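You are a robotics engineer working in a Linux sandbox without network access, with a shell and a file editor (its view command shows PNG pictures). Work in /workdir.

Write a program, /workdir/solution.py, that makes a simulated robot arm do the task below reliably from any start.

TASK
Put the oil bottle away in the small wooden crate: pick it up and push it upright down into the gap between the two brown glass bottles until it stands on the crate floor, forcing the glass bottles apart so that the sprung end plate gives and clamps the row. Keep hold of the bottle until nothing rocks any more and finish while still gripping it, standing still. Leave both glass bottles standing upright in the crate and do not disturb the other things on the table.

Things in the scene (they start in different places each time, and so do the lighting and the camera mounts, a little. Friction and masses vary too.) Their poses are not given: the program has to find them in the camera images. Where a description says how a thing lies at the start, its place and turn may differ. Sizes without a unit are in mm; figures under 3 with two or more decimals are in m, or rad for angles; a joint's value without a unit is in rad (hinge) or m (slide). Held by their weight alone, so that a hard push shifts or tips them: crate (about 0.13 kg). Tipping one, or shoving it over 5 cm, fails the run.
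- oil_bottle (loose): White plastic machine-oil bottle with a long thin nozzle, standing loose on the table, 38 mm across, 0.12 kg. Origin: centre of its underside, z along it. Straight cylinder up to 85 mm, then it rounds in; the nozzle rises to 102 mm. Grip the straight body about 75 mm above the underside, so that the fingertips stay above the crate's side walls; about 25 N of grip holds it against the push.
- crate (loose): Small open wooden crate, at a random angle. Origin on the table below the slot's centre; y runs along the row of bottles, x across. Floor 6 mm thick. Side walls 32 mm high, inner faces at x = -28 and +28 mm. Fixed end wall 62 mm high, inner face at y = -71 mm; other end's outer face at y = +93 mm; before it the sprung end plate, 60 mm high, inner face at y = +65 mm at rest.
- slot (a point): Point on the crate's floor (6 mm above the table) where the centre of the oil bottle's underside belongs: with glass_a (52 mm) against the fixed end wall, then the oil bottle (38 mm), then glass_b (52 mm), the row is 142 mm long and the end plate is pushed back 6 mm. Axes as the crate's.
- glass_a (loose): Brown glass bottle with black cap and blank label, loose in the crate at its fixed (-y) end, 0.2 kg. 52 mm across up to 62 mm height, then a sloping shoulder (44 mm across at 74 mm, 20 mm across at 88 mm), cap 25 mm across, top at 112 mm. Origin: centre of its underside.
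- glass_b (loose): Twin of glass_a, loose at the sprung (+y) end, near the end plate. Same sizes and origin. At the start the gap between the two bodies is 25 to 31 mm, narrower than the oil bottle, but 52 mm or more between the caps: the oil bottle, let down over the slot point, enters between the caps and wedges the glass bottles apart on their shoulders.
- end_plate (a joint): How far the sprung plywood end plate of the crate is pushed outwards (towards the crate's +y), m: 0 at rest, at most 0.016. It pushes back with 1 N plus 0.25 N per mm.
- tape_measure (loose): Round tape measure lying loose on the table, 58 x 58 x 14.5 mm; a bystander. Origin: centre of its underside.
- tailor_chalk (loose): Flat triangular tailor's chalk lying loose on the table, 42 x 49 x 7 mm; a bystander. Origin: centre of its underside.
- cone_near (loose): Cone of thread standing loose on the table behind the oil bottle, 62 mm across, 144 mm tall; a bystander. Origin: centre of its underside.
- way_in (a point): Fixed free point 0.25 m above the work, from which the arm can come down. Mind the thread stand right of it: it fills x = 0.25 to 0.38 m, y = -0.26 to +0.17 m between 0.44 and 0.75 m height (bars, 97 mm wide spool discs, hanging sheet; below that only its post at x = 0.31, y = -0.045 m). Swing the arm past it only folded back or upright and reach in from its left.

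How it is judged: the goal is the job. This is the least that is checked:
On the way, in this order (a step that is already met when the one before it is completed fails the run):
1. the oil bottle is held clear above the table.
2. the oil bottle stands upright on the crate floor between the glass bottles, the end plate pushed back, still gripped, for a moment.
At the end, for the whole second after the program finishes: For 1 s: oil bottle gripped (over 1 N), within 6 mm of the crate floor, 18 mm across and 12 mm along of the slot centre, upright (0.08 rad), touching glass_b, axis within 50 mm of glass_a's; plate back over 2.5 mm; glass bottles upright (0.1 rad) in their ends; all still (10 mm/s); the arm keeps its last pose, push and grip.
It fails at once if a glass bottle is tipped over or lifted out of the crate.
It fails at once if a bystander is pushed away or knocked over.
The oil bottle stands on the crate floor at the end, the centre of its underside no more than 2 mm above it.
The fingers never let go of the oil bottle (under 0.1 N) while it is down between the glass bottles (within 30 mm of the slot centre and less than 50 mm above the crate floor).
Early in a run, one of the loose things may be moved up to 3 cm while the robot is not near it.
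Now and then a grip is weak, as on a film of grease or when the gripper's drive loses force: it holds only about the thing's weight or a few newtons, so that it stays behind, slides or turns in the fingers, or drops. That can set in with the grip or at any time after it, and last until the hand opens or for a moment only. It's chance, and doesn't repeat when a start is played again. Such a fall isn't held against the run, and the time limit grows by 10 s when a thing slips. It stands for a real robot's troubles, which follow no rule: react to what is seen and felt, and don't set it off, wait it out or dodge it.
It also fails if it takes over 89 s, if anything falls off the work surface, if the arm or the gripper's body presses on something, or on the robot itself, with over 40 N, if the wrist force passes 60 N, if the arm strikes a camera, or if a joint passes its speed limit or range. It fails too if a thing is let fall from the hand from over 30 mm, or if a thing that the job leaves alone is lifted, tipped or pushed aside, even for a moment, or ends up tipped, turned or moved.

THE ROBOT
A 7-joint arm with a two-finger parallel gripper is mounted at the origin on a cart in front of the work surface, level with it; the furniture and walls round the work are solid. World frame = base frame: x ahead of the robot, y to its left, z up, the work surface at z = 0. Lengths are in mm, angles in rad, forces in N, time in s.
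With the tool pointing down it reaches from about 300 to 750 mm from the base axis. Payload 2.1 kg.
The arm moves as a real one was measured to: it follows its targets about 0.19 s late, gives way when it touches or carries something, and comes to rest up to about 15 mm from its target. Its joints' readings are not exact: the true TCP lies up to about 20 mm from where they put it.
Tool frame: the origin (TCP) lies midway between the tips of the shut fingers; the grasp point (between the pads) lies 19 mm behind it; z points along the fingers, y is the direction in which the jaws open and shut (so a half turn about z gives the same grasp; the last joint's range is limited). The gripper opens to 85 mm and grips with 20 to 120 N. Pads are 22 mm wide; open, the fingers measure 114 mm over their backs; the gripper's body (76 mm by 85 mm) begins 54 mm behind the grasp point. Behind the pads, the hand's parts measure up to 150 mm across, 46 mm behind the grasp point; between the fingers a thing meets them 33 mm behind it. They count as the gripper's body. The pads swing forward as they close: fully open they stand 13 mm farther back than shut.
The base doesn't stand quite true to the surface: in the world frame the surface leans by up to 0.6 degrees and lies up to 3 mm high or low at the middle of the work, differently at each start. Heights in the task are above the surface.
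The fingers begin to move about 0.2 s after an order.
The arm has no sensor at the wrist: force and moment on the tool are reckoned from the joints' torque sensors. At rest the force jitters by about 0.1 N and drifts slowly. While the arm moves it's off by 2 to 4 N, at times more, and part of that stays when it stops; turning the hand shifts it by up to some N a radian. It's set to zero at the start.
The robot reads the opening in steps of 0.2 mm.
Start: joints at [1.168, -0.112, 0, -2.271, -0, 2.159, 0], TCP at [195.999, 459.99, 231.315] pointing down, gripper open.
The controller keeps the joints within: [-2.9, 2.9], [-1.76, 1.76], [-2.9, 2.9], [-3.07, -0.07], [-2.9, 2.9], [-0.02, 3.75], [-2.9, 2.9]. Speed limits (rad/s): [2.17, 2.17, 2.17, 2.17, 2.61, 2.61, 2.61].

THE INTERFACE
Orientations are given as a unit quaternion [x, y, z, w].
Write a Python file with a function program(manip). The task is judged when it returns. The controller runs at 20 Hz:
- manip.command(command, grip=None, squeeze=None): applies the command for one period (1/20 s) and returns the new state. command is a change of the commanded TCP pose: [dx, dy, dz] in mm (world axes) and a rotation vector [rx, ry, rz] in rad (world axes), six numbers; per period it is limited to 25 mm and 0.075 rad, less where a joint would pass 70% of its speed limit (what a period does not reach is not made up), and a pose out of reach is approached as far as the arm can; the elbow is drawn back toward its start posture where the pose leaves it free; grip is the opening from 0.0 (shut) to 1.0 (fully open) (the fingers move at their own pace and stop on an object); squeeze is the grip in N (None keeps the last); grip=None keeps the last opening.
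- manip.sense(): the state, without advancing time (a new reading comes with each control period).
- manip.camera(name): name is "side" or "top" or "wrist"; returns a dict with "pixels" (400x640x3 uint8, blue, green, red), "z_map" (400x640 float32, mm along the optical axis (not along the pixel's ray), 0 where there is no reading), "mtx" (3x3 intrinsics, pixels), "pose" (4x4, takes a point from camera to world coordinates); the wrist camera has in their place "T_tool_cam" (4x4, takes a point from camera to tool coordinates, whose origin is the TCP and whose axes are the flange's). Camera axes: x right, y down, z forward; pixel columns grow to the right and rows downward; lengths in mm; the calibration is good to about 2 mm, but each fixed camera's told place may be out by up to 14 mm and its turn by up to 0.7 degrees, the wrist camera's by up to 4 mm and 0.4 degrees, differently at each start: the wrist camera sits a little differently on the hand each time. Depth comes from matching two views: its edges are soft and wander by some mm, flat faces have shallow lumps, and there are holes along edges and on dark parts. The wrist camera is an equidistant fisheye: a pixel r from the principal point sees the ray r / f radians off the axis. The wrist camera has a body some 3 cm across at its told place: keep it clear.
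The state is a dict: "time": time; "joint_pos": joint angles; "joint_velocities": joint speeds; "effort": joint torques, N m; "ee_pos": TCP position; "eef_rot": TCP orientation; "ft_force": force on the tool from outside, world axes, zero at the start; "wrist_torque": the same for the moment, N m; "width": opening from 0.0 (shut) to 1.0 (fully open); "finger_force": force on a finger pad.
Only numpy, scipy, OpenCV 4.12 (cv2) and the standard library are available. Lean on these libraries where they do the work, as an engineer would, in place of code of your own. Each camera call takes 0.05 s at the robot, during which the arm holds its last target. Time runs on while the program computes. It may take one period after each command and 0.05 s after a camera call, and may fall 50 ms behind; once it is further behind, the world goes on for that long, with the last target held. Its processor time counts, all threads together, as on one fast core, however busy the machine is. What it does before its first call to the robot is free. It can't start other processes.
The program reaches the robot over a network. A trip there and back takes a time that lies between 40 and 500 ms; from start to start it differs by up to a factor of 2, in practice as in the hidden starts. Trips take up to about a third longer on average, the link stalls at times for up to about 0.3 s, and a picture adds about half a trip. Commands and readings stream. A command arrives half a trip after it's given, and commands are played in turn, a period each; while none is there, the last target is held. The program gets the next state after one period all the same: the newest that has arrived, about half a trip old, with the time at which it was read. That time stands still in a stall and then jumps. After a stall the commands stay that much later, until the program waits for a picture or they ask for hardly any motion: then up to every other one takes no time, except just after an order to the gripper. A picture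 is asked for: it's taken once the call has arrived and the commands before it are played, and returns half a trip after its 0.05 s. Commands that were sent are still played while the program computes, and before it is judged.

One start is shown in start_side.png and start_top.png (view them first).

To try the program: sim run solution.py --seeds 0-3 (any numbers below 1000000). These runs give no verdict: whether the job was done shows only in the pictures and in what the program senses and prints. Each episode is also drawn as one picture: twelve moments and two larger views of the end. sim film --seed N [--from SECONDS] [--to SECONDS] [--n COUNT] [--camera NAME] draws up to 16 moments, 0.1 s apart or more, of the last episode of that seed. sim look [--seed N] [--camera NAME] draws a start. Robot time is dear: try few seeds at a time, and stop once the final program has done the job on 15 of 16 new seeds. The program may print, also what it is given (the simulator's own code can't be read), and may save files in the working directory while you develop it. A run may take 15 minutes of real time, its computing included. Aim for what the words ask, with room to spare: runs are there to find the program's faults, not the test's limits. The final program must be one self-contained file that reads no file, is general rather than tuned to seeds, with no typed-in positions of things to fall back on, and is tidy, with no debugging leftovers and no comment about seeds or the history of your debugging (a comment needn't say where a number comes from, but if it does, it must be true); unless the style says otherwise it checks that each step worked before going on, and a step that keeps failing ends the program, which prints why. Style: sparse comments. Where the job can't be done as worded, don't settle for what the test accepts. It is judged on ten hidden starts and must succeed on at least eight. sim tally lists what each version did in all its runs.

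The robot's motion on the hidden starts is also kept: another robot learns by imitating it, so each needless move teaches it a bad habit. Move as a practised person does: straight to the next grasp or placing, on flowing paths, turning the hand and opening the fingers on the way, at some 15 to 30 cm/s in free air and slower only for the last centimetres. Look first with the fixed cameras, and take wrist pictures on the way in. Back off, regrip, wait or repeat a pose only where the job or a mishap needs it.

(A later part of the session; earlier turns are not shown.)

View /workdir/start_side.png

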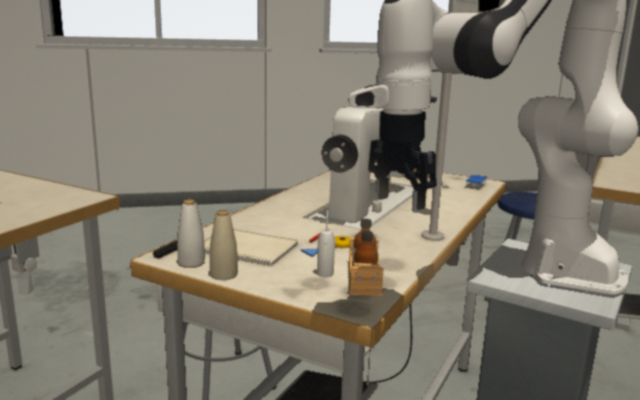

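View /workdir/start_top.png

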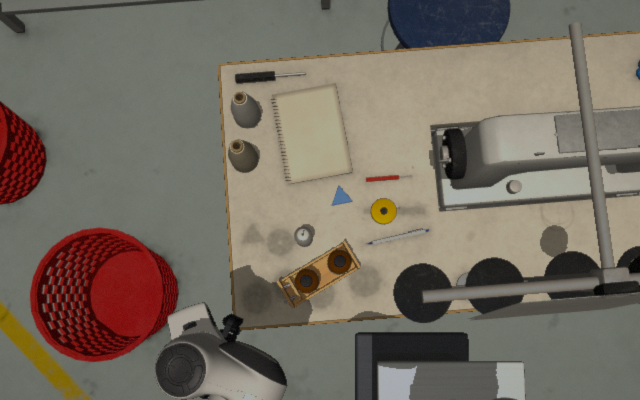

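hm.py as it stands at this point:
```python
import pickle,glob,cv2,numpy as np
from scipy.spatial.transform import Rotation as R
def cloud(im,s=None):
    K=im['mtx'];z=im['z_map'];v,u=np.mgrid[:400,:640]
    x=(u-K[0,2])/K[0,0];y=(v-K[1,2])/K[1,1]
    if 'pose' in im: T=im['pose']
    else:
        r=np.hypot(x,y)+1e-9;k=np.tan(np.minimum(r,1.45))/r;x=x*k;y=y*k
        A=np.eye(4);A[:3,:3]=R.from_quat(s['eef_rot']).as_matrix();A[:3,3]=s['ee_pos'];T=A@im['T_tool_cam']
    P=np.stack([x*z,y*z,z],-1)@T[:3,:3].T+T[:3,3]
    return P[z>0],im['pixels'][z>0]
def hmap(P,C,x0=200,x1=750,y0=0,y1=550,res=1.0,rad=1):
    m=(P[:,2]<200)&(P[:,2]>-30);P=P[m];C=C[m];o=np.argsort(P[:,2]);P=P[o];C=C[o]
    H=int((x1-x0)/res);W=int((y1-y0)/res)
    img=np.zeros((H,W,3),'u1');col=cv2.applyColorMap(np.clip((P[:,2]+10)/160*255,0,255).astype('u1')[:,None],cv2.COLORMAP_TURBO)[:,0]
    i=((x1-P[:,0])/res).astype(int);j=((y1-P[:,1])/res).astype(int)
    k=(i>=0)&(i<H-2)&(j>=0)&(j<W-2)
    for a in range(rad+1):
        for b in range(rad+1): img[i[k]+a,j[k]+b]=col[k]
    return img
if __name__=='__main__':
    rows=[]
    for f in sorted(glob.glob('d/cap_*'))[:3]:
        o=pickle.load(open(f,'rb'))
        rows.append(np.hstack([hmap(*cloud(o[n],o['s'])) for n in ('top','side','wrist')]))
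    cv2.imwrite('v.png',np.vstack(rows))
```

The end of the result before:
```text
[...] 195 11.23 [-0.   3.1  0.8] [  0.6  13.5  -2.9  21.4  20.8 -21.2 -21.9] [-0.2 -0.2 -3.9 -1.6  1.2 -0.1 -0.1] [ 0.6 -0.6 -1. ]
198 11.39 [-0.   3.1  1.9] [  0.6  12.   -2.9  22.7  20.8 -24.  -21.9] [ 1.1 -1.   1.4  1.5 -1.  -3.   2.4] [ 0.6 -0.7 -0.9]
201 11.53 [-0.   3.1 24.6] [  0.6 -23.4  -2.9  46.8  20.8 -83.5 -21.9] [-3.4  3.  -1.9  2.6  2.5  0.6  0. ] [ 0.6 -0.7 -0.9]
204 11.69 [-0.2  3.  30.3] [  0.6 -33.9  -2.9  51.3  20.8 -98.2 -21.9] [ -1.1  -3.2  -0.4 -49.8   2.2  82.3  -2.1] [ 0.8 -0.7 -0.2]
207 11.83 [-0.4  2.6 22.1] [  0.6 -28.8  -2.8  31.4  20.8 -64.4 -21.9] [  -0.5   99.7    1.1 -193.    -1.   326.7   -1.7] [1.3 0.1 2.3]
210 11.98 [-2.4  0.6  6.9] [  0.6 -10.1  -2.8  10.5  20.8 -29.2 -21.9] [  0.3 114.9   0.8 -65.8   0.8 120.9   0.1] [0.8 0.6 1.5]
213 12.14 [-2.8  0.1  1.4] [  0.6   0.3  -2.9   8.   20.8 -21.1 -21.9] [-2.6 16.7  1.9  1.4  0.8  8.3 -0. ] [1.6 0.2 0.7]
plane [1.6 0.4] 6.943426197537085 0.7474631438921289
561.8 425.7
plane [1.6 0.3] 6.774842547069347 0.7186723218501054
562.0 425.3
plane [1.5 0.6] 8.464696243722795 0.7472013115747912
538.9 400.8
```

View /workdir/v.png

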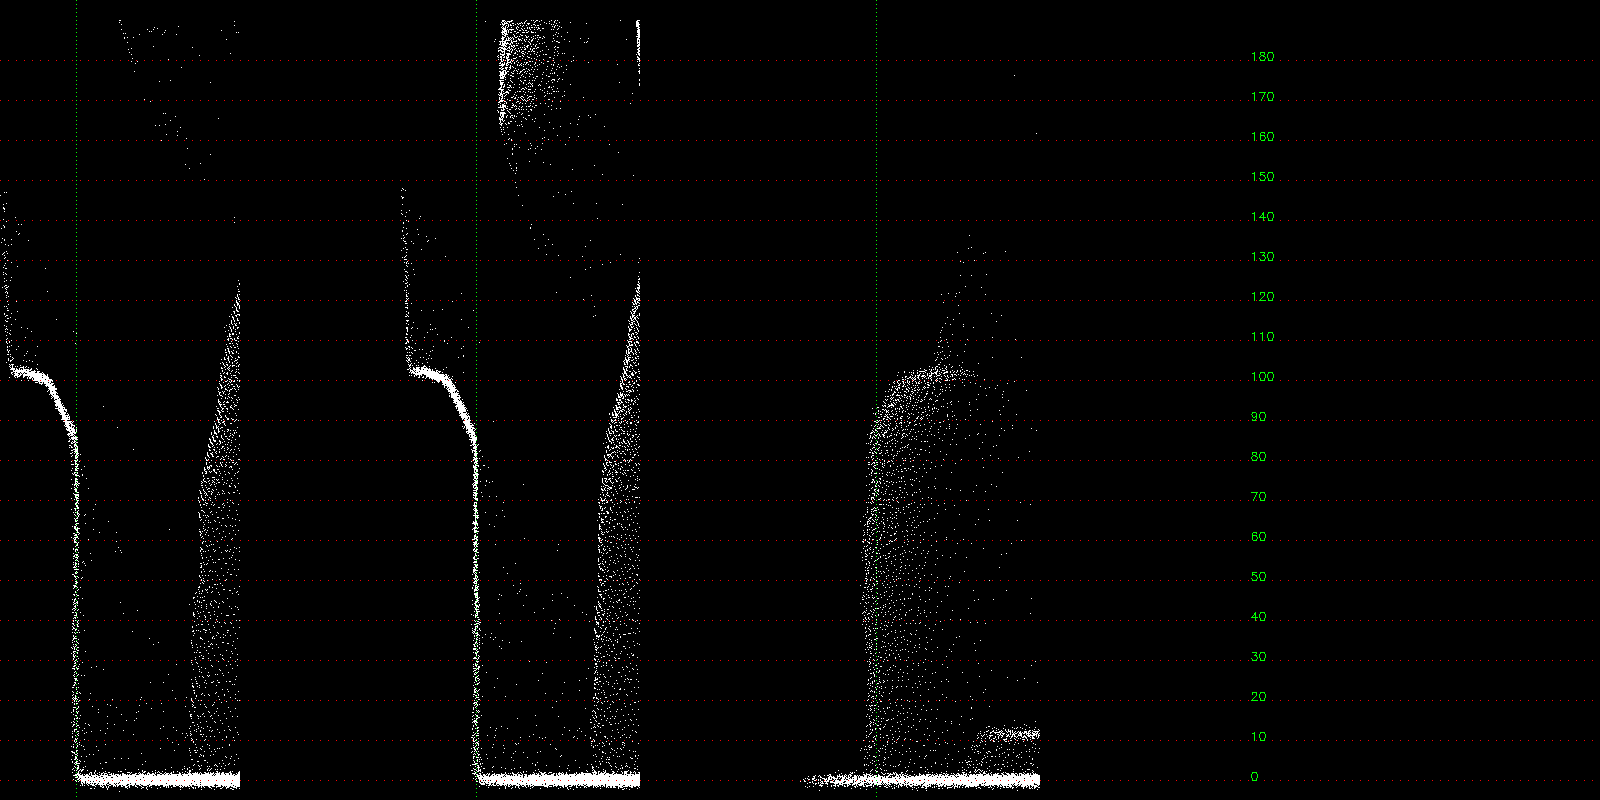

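```bash
cd /workdir; cat > a3.py <<'E'
from hm import *
from scipy.optimize import least_squares
f=sorted(glob.glob('d/ex1_*'))[1]
log,pics=pickle.load(open(f,'rb'))
w=[p for p in pics if p[0]=='wrist']
out=[]
for k in (1,4):
    P,C=cloud(w[k][1],w[k][3])
    m=(P[:,0]>260)&(P[:,0]<540)&(P[:,1]>100)&(P[:,1]<460)&(abs(P[:,2])<40)
    Q=P[m];A=np.c_[Q[:,:2],np.ones(len(Q))];kk=np.ones(len(Q),bool)
    for t in (15,8,5,4,3,2,2):
        c=np.linalg.lstsq(A[kk],Q[kk,2],rcond=None)[0];rr=Q[:,2]-A@c;kk=abs(rr)<t
    n=np.r_[-c[:2],1];n/=np.linalg.norm(n);Rr=R.align_vectors([[0,0,1]],[n])[0];o=np.r_[400,300,c@[400,300,1]]
    P=Rr.apply(P-o)+[400,300,0]
    g=[]
    for c0 in ([388,289],[360,359]):
        c0=np.array(c0,float)
        for it in range(2):
            m=(np.hypot(*(P[:,:2]-c0).T)<35)&(P[:,2]>66)&(P[:,2]<90)
            c0=least_squares(lambda x:np.hypot(*(P[m,:2]-x).T)-np.interp(P[m,2]-6,[62,74,88],[26,22,10]),c0,loss='cauchy').x
        g.append(c0)
    e=g[1]-g[0];print(g,np.linalg.norm(e));e/=np.linalg.norm(e)
    X=np.c_[(P[:,:2]-g[0])@[e[1],-e[0]],(P[:,:2]-g[0])@e-44,P[:,2]]
    m=(abs(X[:,0])<50)&(abs(X[:,1])<115)&(X[:,2]<125)&(X[:,2]>-4);X=X[m];CC=C[m]
    img=np.zeros((520,1900,3),'u1')
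    a=X[abs(X[:,0])<8];img[(510-a[:,2]*4).astype(int),(460+a[:,1]*4).astype(int)]=255
    a=X[(abs(X[:,0])>20)&(abs(X[:,0])<27)];img[(510-a[:,2]*4).astype(int),(460+a[:,1]*4).astype(int)]=(0,200,255)
    a=X[abs(X[:,1])<10];img[(510-a[:,2]*4).astype(int),(1150+a[:,0]*4).astype(int)]=255
    a=X[abs(X[:,1]+74)<4];img[(510-a[:,2]*4).astype(int),(1600+a[:,0]*4).astype(int)]=255
    a=X[abs(X[:,1]-90)<4];img[(510-a[:,2]*4).astype(int),(1600+a[:,0]*4).astype(int)]=(0,200,255)
    for z in range(0,125,10): img[510-z*4,::8]=(0,0,255)
    for y in range(-110,111,10): img[::8,460+y*4]=(0,255,0) if y%50==0 else (0,120,0)
    for x0 in (1150,1600):
        for y in range(-50,51,10): img[::8,x0+y*4]=(0,255,0) if y%50==0 else (0,120,0)
    out.append(img)
big=cv2.resize(w[1][1]['pixels'][60:300,430:640],None,fx=2.5,fy=2.5)
big=np.pad(big,((0,0),(0,1900-big.shape[1]),(0,0)))
cv2.imwrite('v.png',np.vstack(out+[big]))
E
python3 a3.py
cat > cap2.py <<'E'
import pickle,time,os
def program(manip):
    pickle.dump(manip.camera('top'),open('/workdir/d/top_%d_%d.pkl'%(time.time()*1000,os.getpid()),'wb'))
E
sim run cap2.py --seeds 10-25 | grep -c ran
```

View /workdir/v.png

```text
[array([391.79441355, 285.17892707]), array([361.02900435, 359.11340181])] 80.08006591939386
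[array([390.01147609, 290.49478488]), array([358.93648929, 364.02728898])] 79.82909221722188
16
Traceback (most recent call last):
  File "/workdir/a3.py", line 26, in <module>
    a=X[abs(X[:,0])<8];img[(510-a[:,2]*4).astype(int),(460+a[:,1]*4).astype(int)]=255
                       ~~~^^^^^^^^^^^^^^^^^^^^^^^^^^^^^^^^^^^^^^^^^^^^^^^^^^^^^^^
IndexError: index 520 is out of bounds for axis 0 with size 520
```

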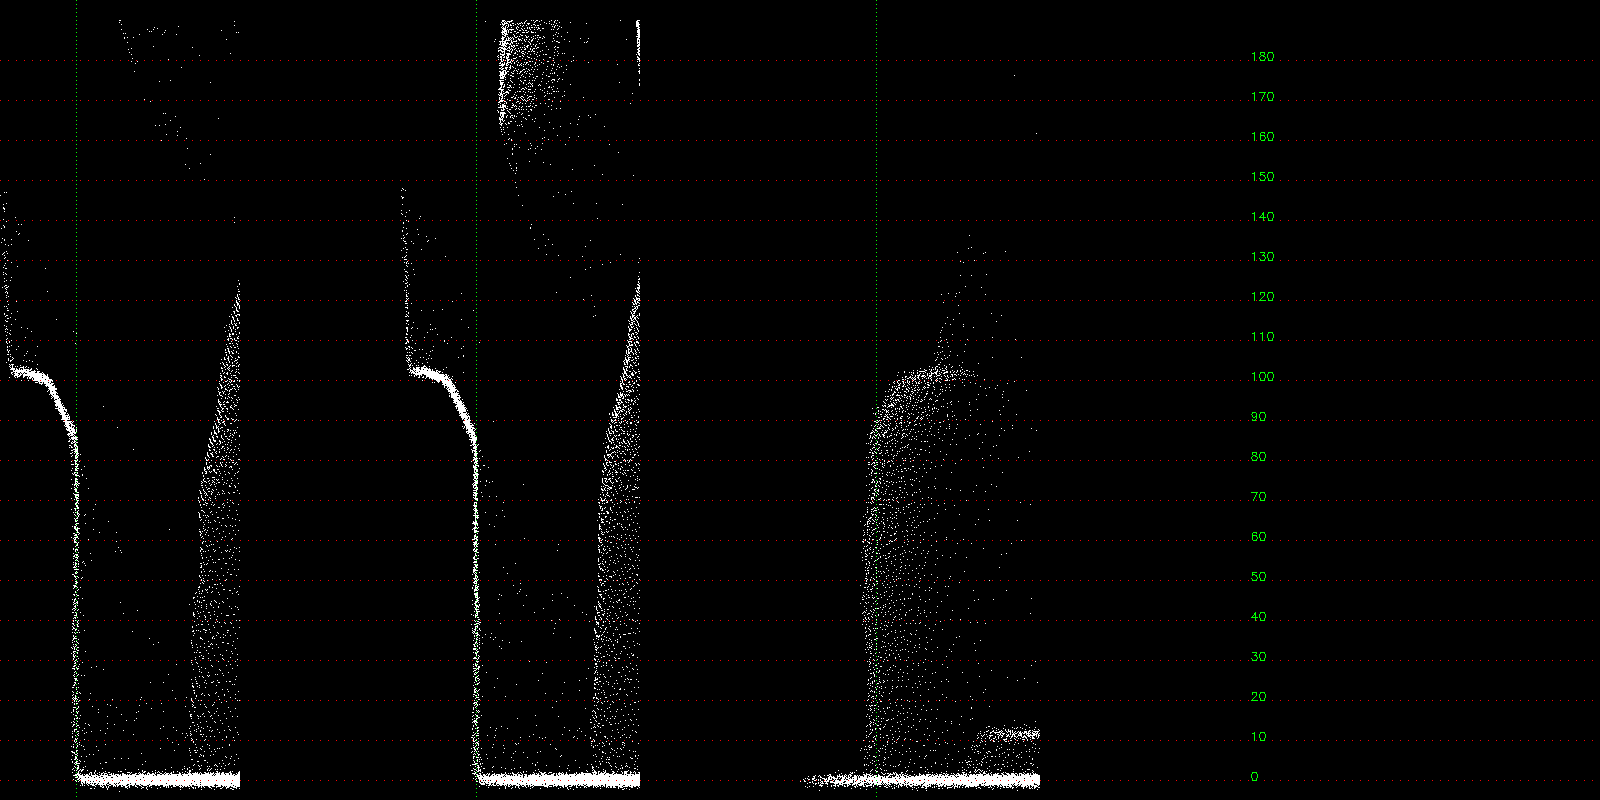

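```bash
cd /workdir; sed -i 's/X\[:,2\]>-4/X[:,2]>-2/' a3.py; python3 a3.py
```

View /workdir/v.png

```text
[array([391.79441355, 285.17892707]), array([361.02900435, 359.11340181])] 80.08006591939386
[array([390.01147609, 290.49478488]), array([358.93648929, 364.02728898])] 79.82909221722188
```

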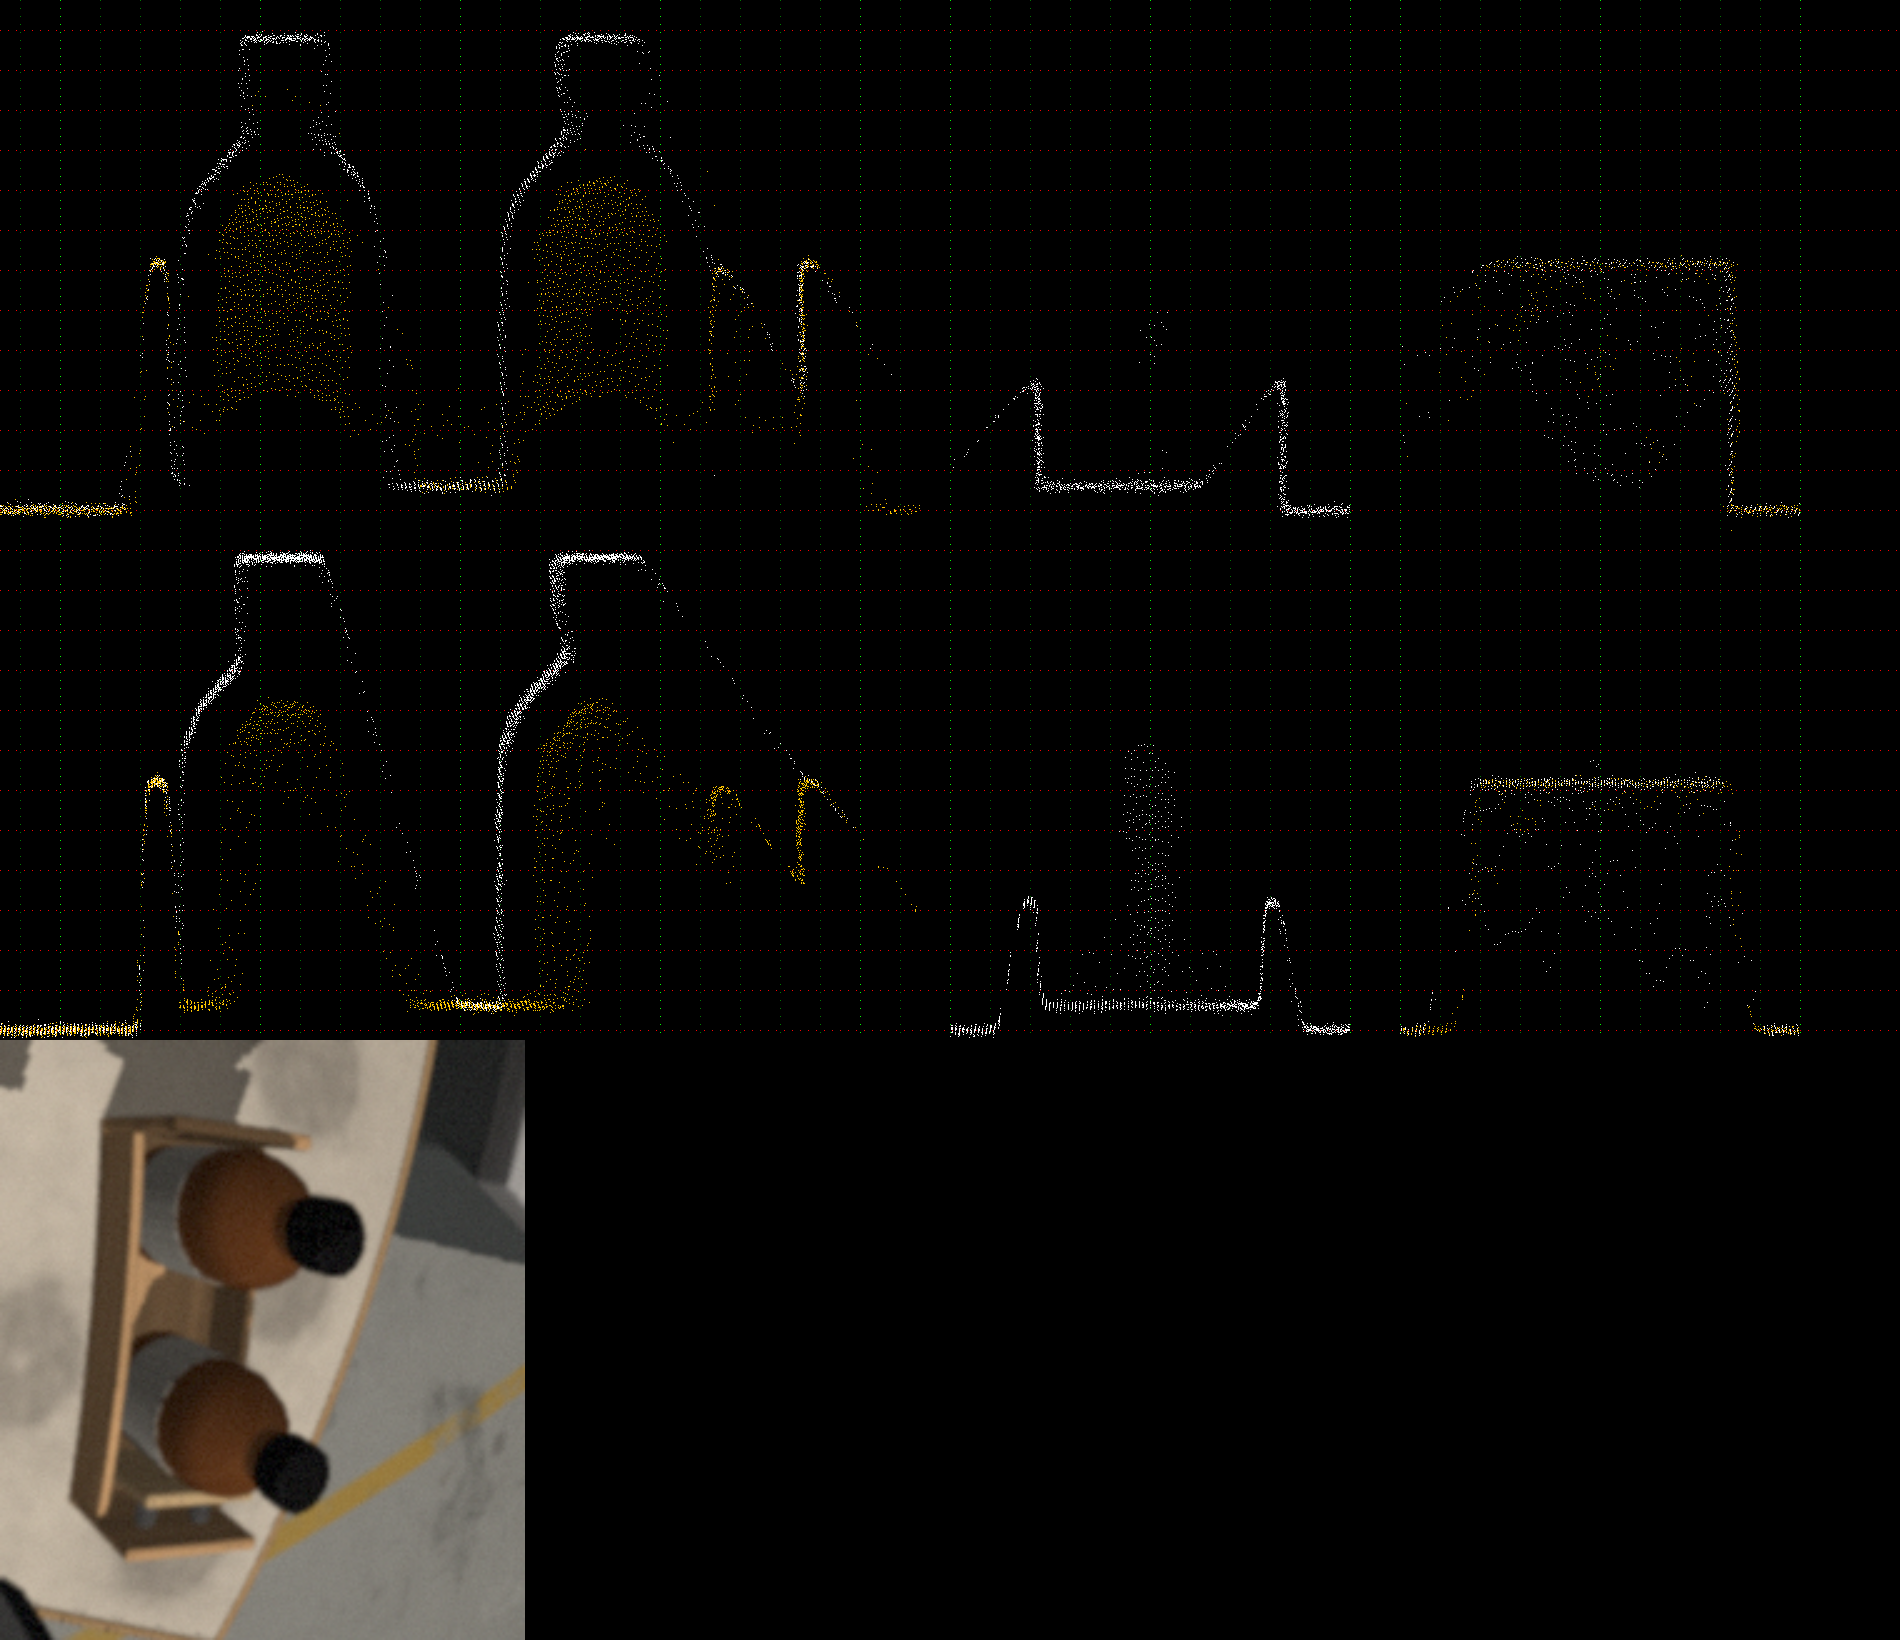

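```bash
cd /workdir; cat > solution.py <<'E'
"""Pick up the oil bottle and wedge it between the two glass bottles in the crate.

Lengths in mm. Plans are made in a table frame (z = 0 on the surface) that every picture renews.
"""
from collections import deque
from itertools import combinations

import cv2
import numpy as np
from scipy import ndimage
from scipy.optimize import least_squares
from scipy.spatial.transform import Rotation

DT = 0.05
UP = np.array([0.0, 0.0, 1.0])

# Convex outlines as (radius, height).
OIL = np.array([(0, 0), (19, 0), (19, 85), (12, 100), (6, 102), (0, 102)], float)
GLASS = np.array([(0, 0), (26, 0), (26, 62), (22, 74), (10, 88), (0, 88)], float)
CAP = np.array([(0, 92), (12.5, 92), (12.5, 112), (0, 112)], float)
# Crate boards as (low corner, high corner).
BOARDS = np.array([[(-33, -77, 0), (-28, 93, 32)], [(28, -77, 0), (33, 93, 32)],
                   [(-33, -77, 0), (33, -71, 62)], [(-33, 87, 0), (33, 93, 62)]], float)
PLATE = np.array([[(-27, 65, 6), (27, 70, 60)]], float)
FLOOR = 6.0
CAP_TOP = FLOOR + 112
OIL_WIDTH = 38.0

MAX_OPENING = 85.0
OPENING = 68.0
PAD_BACK = 19.0
GRIP_HEIGHT = 75.0
SQUEEZE = 40.0
LOOK_HEIGHT = 185.0
CARRY_HEIGHT = 140.0
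MAX_PUSH = 35.0
ATTEMPTS = 4


class Failed(Exception):
    """A step cannot be done."""


class Slipped(Exception):
    """The bottle is not, or no longer, held well."""


def unit(v):
    return v / np.linalg.norm(v)


def wrap(angle):
    return (angle + np.pi) % (2 * np.pi) - np.pi


def ease(u):
    u = np.clip(u, 0.0, 1.0)
    return u ** 3 * (10 - 15 * u + 6 * u * u)


def swing(a, b):
    """Shortest rotation that takes direction a to b."""
    return Rotation.align_vectors([b], [a])[0]


def pointing_down(yaw):
    return Rotation.from_euler("xz", [np.pi, yaw])


def yaw_of(rot):
    x = rot.apply([1, 0, 0])
    return np.arctan2(x[1], x[0])


def tilt_of(axis):
    return np.arccos(np.clip(axis[2], -1, 1))


def thin(points, count):
    return points[::max(1, len(points) // count)]


# ---------------------------------------------------------------- shapes

def lathe_distance(r, z, outline):
    edge = np.diff(outline, axis=0)
    normal = np.c_[edge[:, 1], -edge[:, 0]] / np.hypot(*edge.T)[:, None]
    return (normal @ np.array([r, z]) - (normal * outline[:-1]).sum(1)[:, None]).max(0)


def box_distance(points, boxes):
    p = points.T
    return np.maximum(boxes[:, 0, :, None] - p, p - boxes[:, 1, :, None]).max(1).min(0)


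def hand_clearance(points, pos, rot, opening):
    """Gap between the hand at a pose and the nearest few points."""
    if len(points) < 4:
        return np.inf
    side = opening / 2
    boxes = np.array([[(-12, -side - 15, -40), (12, side + 15, 0)],
                      [(-20, -side - 26, -58), (20, side + 26, -40)],
                      [(-20, -side - 36, -115), (20, side + 36, -58)],
                      [(-38, -43, -300), (38, 43, -73)],
                      [(-95, -25, -180), (0, 25, -125)]])
    return np.partition(box_distance(rot.inv().apply(points - pos), boxes), 3)[3]


class Bottle:
    """The oil bottle: centre of its underside and its axis."""

    def __init__(self, base, axis=UP):
        self.base, self.axis = np.asarray(base, float), unit(np.asarray(axis, float))

    def at(self, height):
        return self.base + height * self.axis

    def distance(self, points):
        offset = points - self.base
        z = offset @ self.axis
        return lathe_distance(np.sqrt(np.maximum((offset ** 2).sum(1) - z * z, 0)), z, OIL)

    def seen_from(self, pos, rot):
        return Bottle(rot.inv().apply(self.base - pos), rot.inv().apply(self.axis))

    def carried_to(self, pos, rot):
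        return Bottle(pos + rot.apply(self.base), rot.apply(self.axis))

    def refined(self, points, tolerance, standing=False):
        frame = swing(UP, self.axis).as_matrix()
        middle = self.at(60)

        def build(x):
            if standing:
                return Bottle(self.base + [x[0], x[1], 0])
            axis = unit(frame @ [x[3], x[4], 50])
            return Bottle(middle + frame @ x[:3] - 60 * axis, axis)

        points = thin(points, 400)
        x = np.zeros(2 if standing else 5)
        for scale in (3 * tolerance, tolerance / 3):
            x = least_squares(lambda x: build(x).distance(points), x, loss="cauchy", f_scale=scale,
                              max_nfev=12, ftol=1e-3).x
        return build(x)

    def support(self, points, tolerance):
        return np.mean(np.abs(self.distance(points)) < tolerance)


class Crate:
    """Slot x, y and turn, then x, y of both glass bottles in the crate's frame."""

    def __init__(self, params):
        self.params = np.asarray(params, float)
        self.slot = np.r_[self.params[:2], 0.0]
        c, s = np.cos(self.params[2]), np.sin(self.params[2])
        self.axes = np.array([[c, -s, 0], [s, c, 0], [0, 0, 1]])
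        self.glasses = self.params[3:].reshape(2, 2)

    def local(self, points):
        return (points - self.slot) @ self.axes

    def distance(self, points):
        p = self.local(points)
        r = np.min([np.hypot(p[:, 0] - x, p[:, 1] - y) for x, y in self.glasses], axis=0)
        z = p[:, 2] - FLOOR
        plate = PLATE + [0, max(0.0, self.glasses[1, 1] - 39), 0]
        return np.min([box_distance(p, np.concatenate([BOARDS, plate])),
                       lathe_distance(r, z, GLASS), lathe_distance(r, z, CAP)], axis=0)

    def surrounds(self, points, margin):
        p = self.local(points)
        return (np.abs(p[:, 0]) < 33 + margin) & (np.abs(p[:, 1] - 8) < 85 + margin)

    def refined(self, points, tolerance):
        """Fitted copy, and the share of the points that it explains."""
        points = thin(points[self.surrounds(points, 12) & (points[:, 2] > 16)
                             & (points[:, 2] < CAP_TOP + 8)], 600)
        if len(points) < 100:
            return self, 0.0
        scaling = np.array([1, 1, 0.02, 1, 1, 1, 1])

        def residual(x):
            return np.r_[Crate(self.params + x * scaling).distance(points), 0.5 * x[3:]]

        x = np.zeros(7)
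        for scale in (2 * tolerance, tolerance / 3):
            x = least_squares(residual, x, loss="cauchy", f_scale=scale, max_nfev=8, ftol=1e-3).x
        crate = Crate(self.params + x * scaling)
        return crate, np.mean(np.abs(crate.distance(points)) < tolerance)


# ---------------------------------------------------------------- vision

def camera_points(image, stride):
    """Camera-frame points and their colours, without those smeared across depth edges."""
    depth, k = image["z_map"], image["mtx"]
    kernel = np.ones((3, 3), np.uint8)
    spread = cv2.dilate(depth, kernel) - cv2.erode(np.where(depth > 0, depth, np.float32(1e5)), kernel)
    good = (depth > 0) & (spread < 14 * depth / k[0, 0])
    v, u = (stride * i for i in np.nonzero(good[::stride, ::stride]))
    x, y = (u - k[0, 2]) / k[0, 0], (v - k[1, 2]) / k[1, 1]
    if "T_tool_cam" in image:
        angle = np.hypot(x, y) + 1e-9
        x, y = np.array([x, y]) * np.tan(angle) / angle
    return np.c_[x, y, np.ones(len(x))] * depth[v, u, None], image["pixels"][v, u].astype(float)


def fit_table(points, tolerance):
    """Coefficients of z = a x + b y + c for the dominant plane near z = 0."""
    points = thin(points[np.abs(points[:, 2]) < 45], 2000)
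    if len(points) < 200:
        raise Failed("the table is not in view")
    design, z = np.c_[points[:, :2], np.ones(len(points))], points[:, 2]
    picks = np.random.default_rng(0).integers(len(z), size=(60, 3))
    planes = (np.linalg.pinv(design[picks]) @ z[picks, None])[:, :, 0]
    plane = planes[(np.abs(planes @ design.T - z) < tolerance).sum(1).argmax()]
    for _ in range(3):
        inside = np.abs(design @ plane - z) < tolerance
        plane = np.linalg.lstsq(design[inside], z[inside], rcond=None)[0]
    return plane


def clusters(points, cell=4.0, least=25):
    """Index arrays of the groups of points that hang together seen from above."""
    if len(points) == 0:
        return []
    i, j = ((points[:, :2] - points[:, :2].min(0)) / cell).astype(int).T
    grid = np.zeros((i.max() + 1, j.max() + 1), bool)
    grid[i, j] = True
    labels = ndimage.label(grid, np.ones((3, 3)))[0][i, j]
    return [np.flatnonzero(labels == n) for n in np.flatnonzero(np.bincount(labels) >= least)]


class View:
    """What stands on the table within reach, in the table frame."""

    def __init__(self, points, colours, tolerance):
        reach = np.hypot(points[:, 0], points[:, 1])
        keep = (reach > 250) & (reach < 820)
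        points, colours = points[keep], colours[keep]
        self.tolerance = tolerance
        self.plane = fit_table(points, 0.7 * tolerance)
        points = self.level(points)
        keep = (points[:, 2] > 5) & (points[:, 2] < 260)
        self.points, self.colours = points[keep], colours[keep]

    def level(self, points):
        return points - np.multiply.outer(points[..., :2] @ self.plane[:2] + self.plane[2], UP)

    def find_crate(self, known=None, oil=None):
        points, colours = self.points, self.colours
        if oil is not None:
            other = oil.distance(points) > 4
            points, colours = points[other], colours[other]
        if known is not None:
            crate, support = known.refined(points, self.tolerance)
            if support > 0.85:
                return crate
        brown = (colours[:, 2] > 1.6 * colours[:, 0]) | (colours.max(1) < 45)
        tops = points[brown & (points[:, 2] > 72) & (points[:, 2] < CAP_TOP + 10)]
        centres = [(tops[i, :2].min(0) + tops[i, :2].max(0)) / 2 for i in clusters(tops)
                   if np.ptp(tops[i, :2], axis=0).max() < 65]
        fits = []
        for pair in combinations(centres, 2):
            length = np.linalg.norm(pair[1] - pair[0])
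            if 65 < length < 100:
                for a, b in (pair, pair[::-1]):
                    row = unit(b - a)
                    guess = Crate([*(a + 43 * row), np.arctan2(-row[0], row[1]), 0, -43, 0, length - 43])
                    fits.append(guess.refined(points, self.tolerance))
        if known is not None:
            fits.append(crate.refined(points, self.tolerance))
        crate, support = max(fits, key=lambda fit: fit[1], default=(None, 0.0))
        return crate if support > 0.6 else None

    def find_oil(self, crate):
        grey = self.colours.min(1) > 0.62 * self.colours.max(1)
        points = self.points[grey & (self.points[:, 2] > 22)]
        points = points[crate.distance(points) > 1.5 * self.tolerance]
        best, best_support = None, 0.7
        for group in (points[i] for i in clusters(points, least=60)):
            if np.ptp(group[:, :2], axis=0).max() > 70 or not 80 < np.percentile(group[:, 2], 90) < 115:
                continue
            bottle = Bottle([*np.median(group[:, :2], axis=0), 0]).refined(group, self.tolerance, True)
            support = bottle.support(group, self.tolerance)
            if support > best_support:
                best, best_support = bottle, support
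        return best

    def obstacles(self, oil):
        near = np.linalg.norm(self.points[:, :2] - oil.at(50)[:2], axis=1) < 220
        points = self.points[near]
        return thin(points[Bottle(oil.at(60), oil.axis).distance(points) > 0], 10 ** 9) if False else \
            thin(points[np.minimum(oil.distance(points), Bottle(oil.at(60), oil.axis).distance(points)) > 10], 3000)


# ---------------------------------------------------------------- arm

class Arm:
    """Streams poses, and trims out the steady error that joint friction leaves."""

    TRIM_GAIN = 1.8
    TRIM_LIMIT = np.array([25, 25, 25, 0.08, 0.08, 0.08])
    TRIM_DEADBAND = np.array([0.3, 0.3, 0.5, 0.004, 0.004, 0.01])

    def __init__(self, manip):
        self.manip = manip
        self.state = manip.sense()
        self.plane = np.zeros(3)
        self.lean = Rotation.identity()
        self.sent = self.state["ee_pos"].copy(), Rotation.from_quat(self.state["eef_rot"])
        self.pos, self.rot = self.sent
        self.trim = np.zeros(6)
        self.trail = deque([self.sent] * 13, maxlen=13)
        self.track = deque([self.state], maxlen=8)
        self.watch = None

    def to_base(self, pos, rot):
        return pos + UP * (self.plane @ [pos[0], pos[1], 1]), self.lean * rot

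    def to_table(self, pos, rot):
        return pos - UP * (self.plane @ [pos[0], pos[1], 1]), self.lean.inv() * rot

    def read_pose(self):
        return self.state["ee_pos"], Rotation.from_quat(self.state["eef_rot"])

    def measured(self):
        return self.to_table(*self.read_pose())

    def width(self):
        return self.state["width"] * MAX_OPENING

    def speed(self):
        old = self.track[max(0, len(self.track) - 3)]
        span = self.state["time"] - old["time"]
        return np.linalg.norm(self.state["ee_pos"] - old["ee_pos"]) / span if span > 0 else np.inf

    def step(self, pos, rot, opening=None, squeeze=None, trim=1.0):
        self.pos, self.rot = pos, rot
        goal, turn = self.to_base(pos, rot)
        self.trail.append((goal, turn))
        goal, turn = goal + self.trim[:3], Rotation.from_rotvec(self.trim[3:]) * turn
        change = np.r_[goal - self.sent[0], (turn * self.sent[1].inv()).as_rotvec()]
        self.sent = goal, turn
        before = self.state["time"]
        self.state = self.manip.command(change, None if opening is None else opening / MAX_OPENING, squeeze)
        self.track.append(self.state)
        if self.state["time"] > before:
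            self.update_trim(trim)
        if self.watch:
            self.watch()

    def update_trim(self, weight):
        # The reading lags; only what lies outside the span of the older targets counts as error.
        pos, rot = self.read_pose()
        inverse = rot.inv()
        gaps = np.array([np.r_[p - pos, (r * inverse).as_rotvec()] for p, r in list(self.trail)[0:9:4]])
        error = np.clip(0, gaps.min(0) - self.TRIM_DEADBAND, gaps.max(0) + self.TRIM_DEADBAND)
        if self.speed() < 160:
            self.trim = np.clip(self.trim + self.TRIM_GAIN * DT * weight * error,
                                -self.TRIM_LIMIT, self.TRIM_LIMIT)

    def move(self, pos, rot, lead=None, overlap=0.5, speed=290.0, opening=None):
        """Smooth move; lead "up" or "across" names the part that goes first."""
        start, start_rot = self.pos, self.rot
        shift, turn = pos - start, (rot * start_rot.inv()).as_rotvec()
        across = max(0.4, 1.875 * np.hypot(*shift[:2]) / speed, 1.875 * np.linalg.norm(turn) / 1.1)
        vertical = max(0.4, 1.875 * abs(shift[2]) / speed)
        if lead is None:
            across = vertical = max(across, vertical, 1.875 * np.linalg.norm(shift) / speed)
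        wait_across = (1 - overlap) * vertical if lead == "up" else 0.0
        wait_vertical = max(0.0, across - overlap * vertical) if lead == "across" else 0.0
        for t in np.arange(DT, max(wait_across + across, wait_vertical + vertical) + DT, DT):
            a, v = ease((t - wait_across) / across), ease((t - wait_vertical) / vertical)
            self.step(start + shift * [a, a, v], Rotation.from_rotvec(a * turn) * start_rot, opening)

    def hold(self, done, seconds, **options):
        for _ in range(round(seconds / DT)):
            if done():
                return True
            self.step(self.pos, self.rot, **options)
            options.pop("opening", None)
        return done()

    def picture(self, name):
        image = self.manip.camera(name)
        self.state = self.manip.sense()
        self.track.append(self.state)
        self.trail.extend([self.trail[-1]] * 5)
        return image

    def adopt(self, plane):
        """Switch to a newly seen table plane."""
        goal = self.to_base(self.pos, self.rot)
        self.plane, self.lean = plane, swing(UP, [-plane[0], -plane[1], 1])
        self.pos, self.rot = self.to_table(*goal)
E
```

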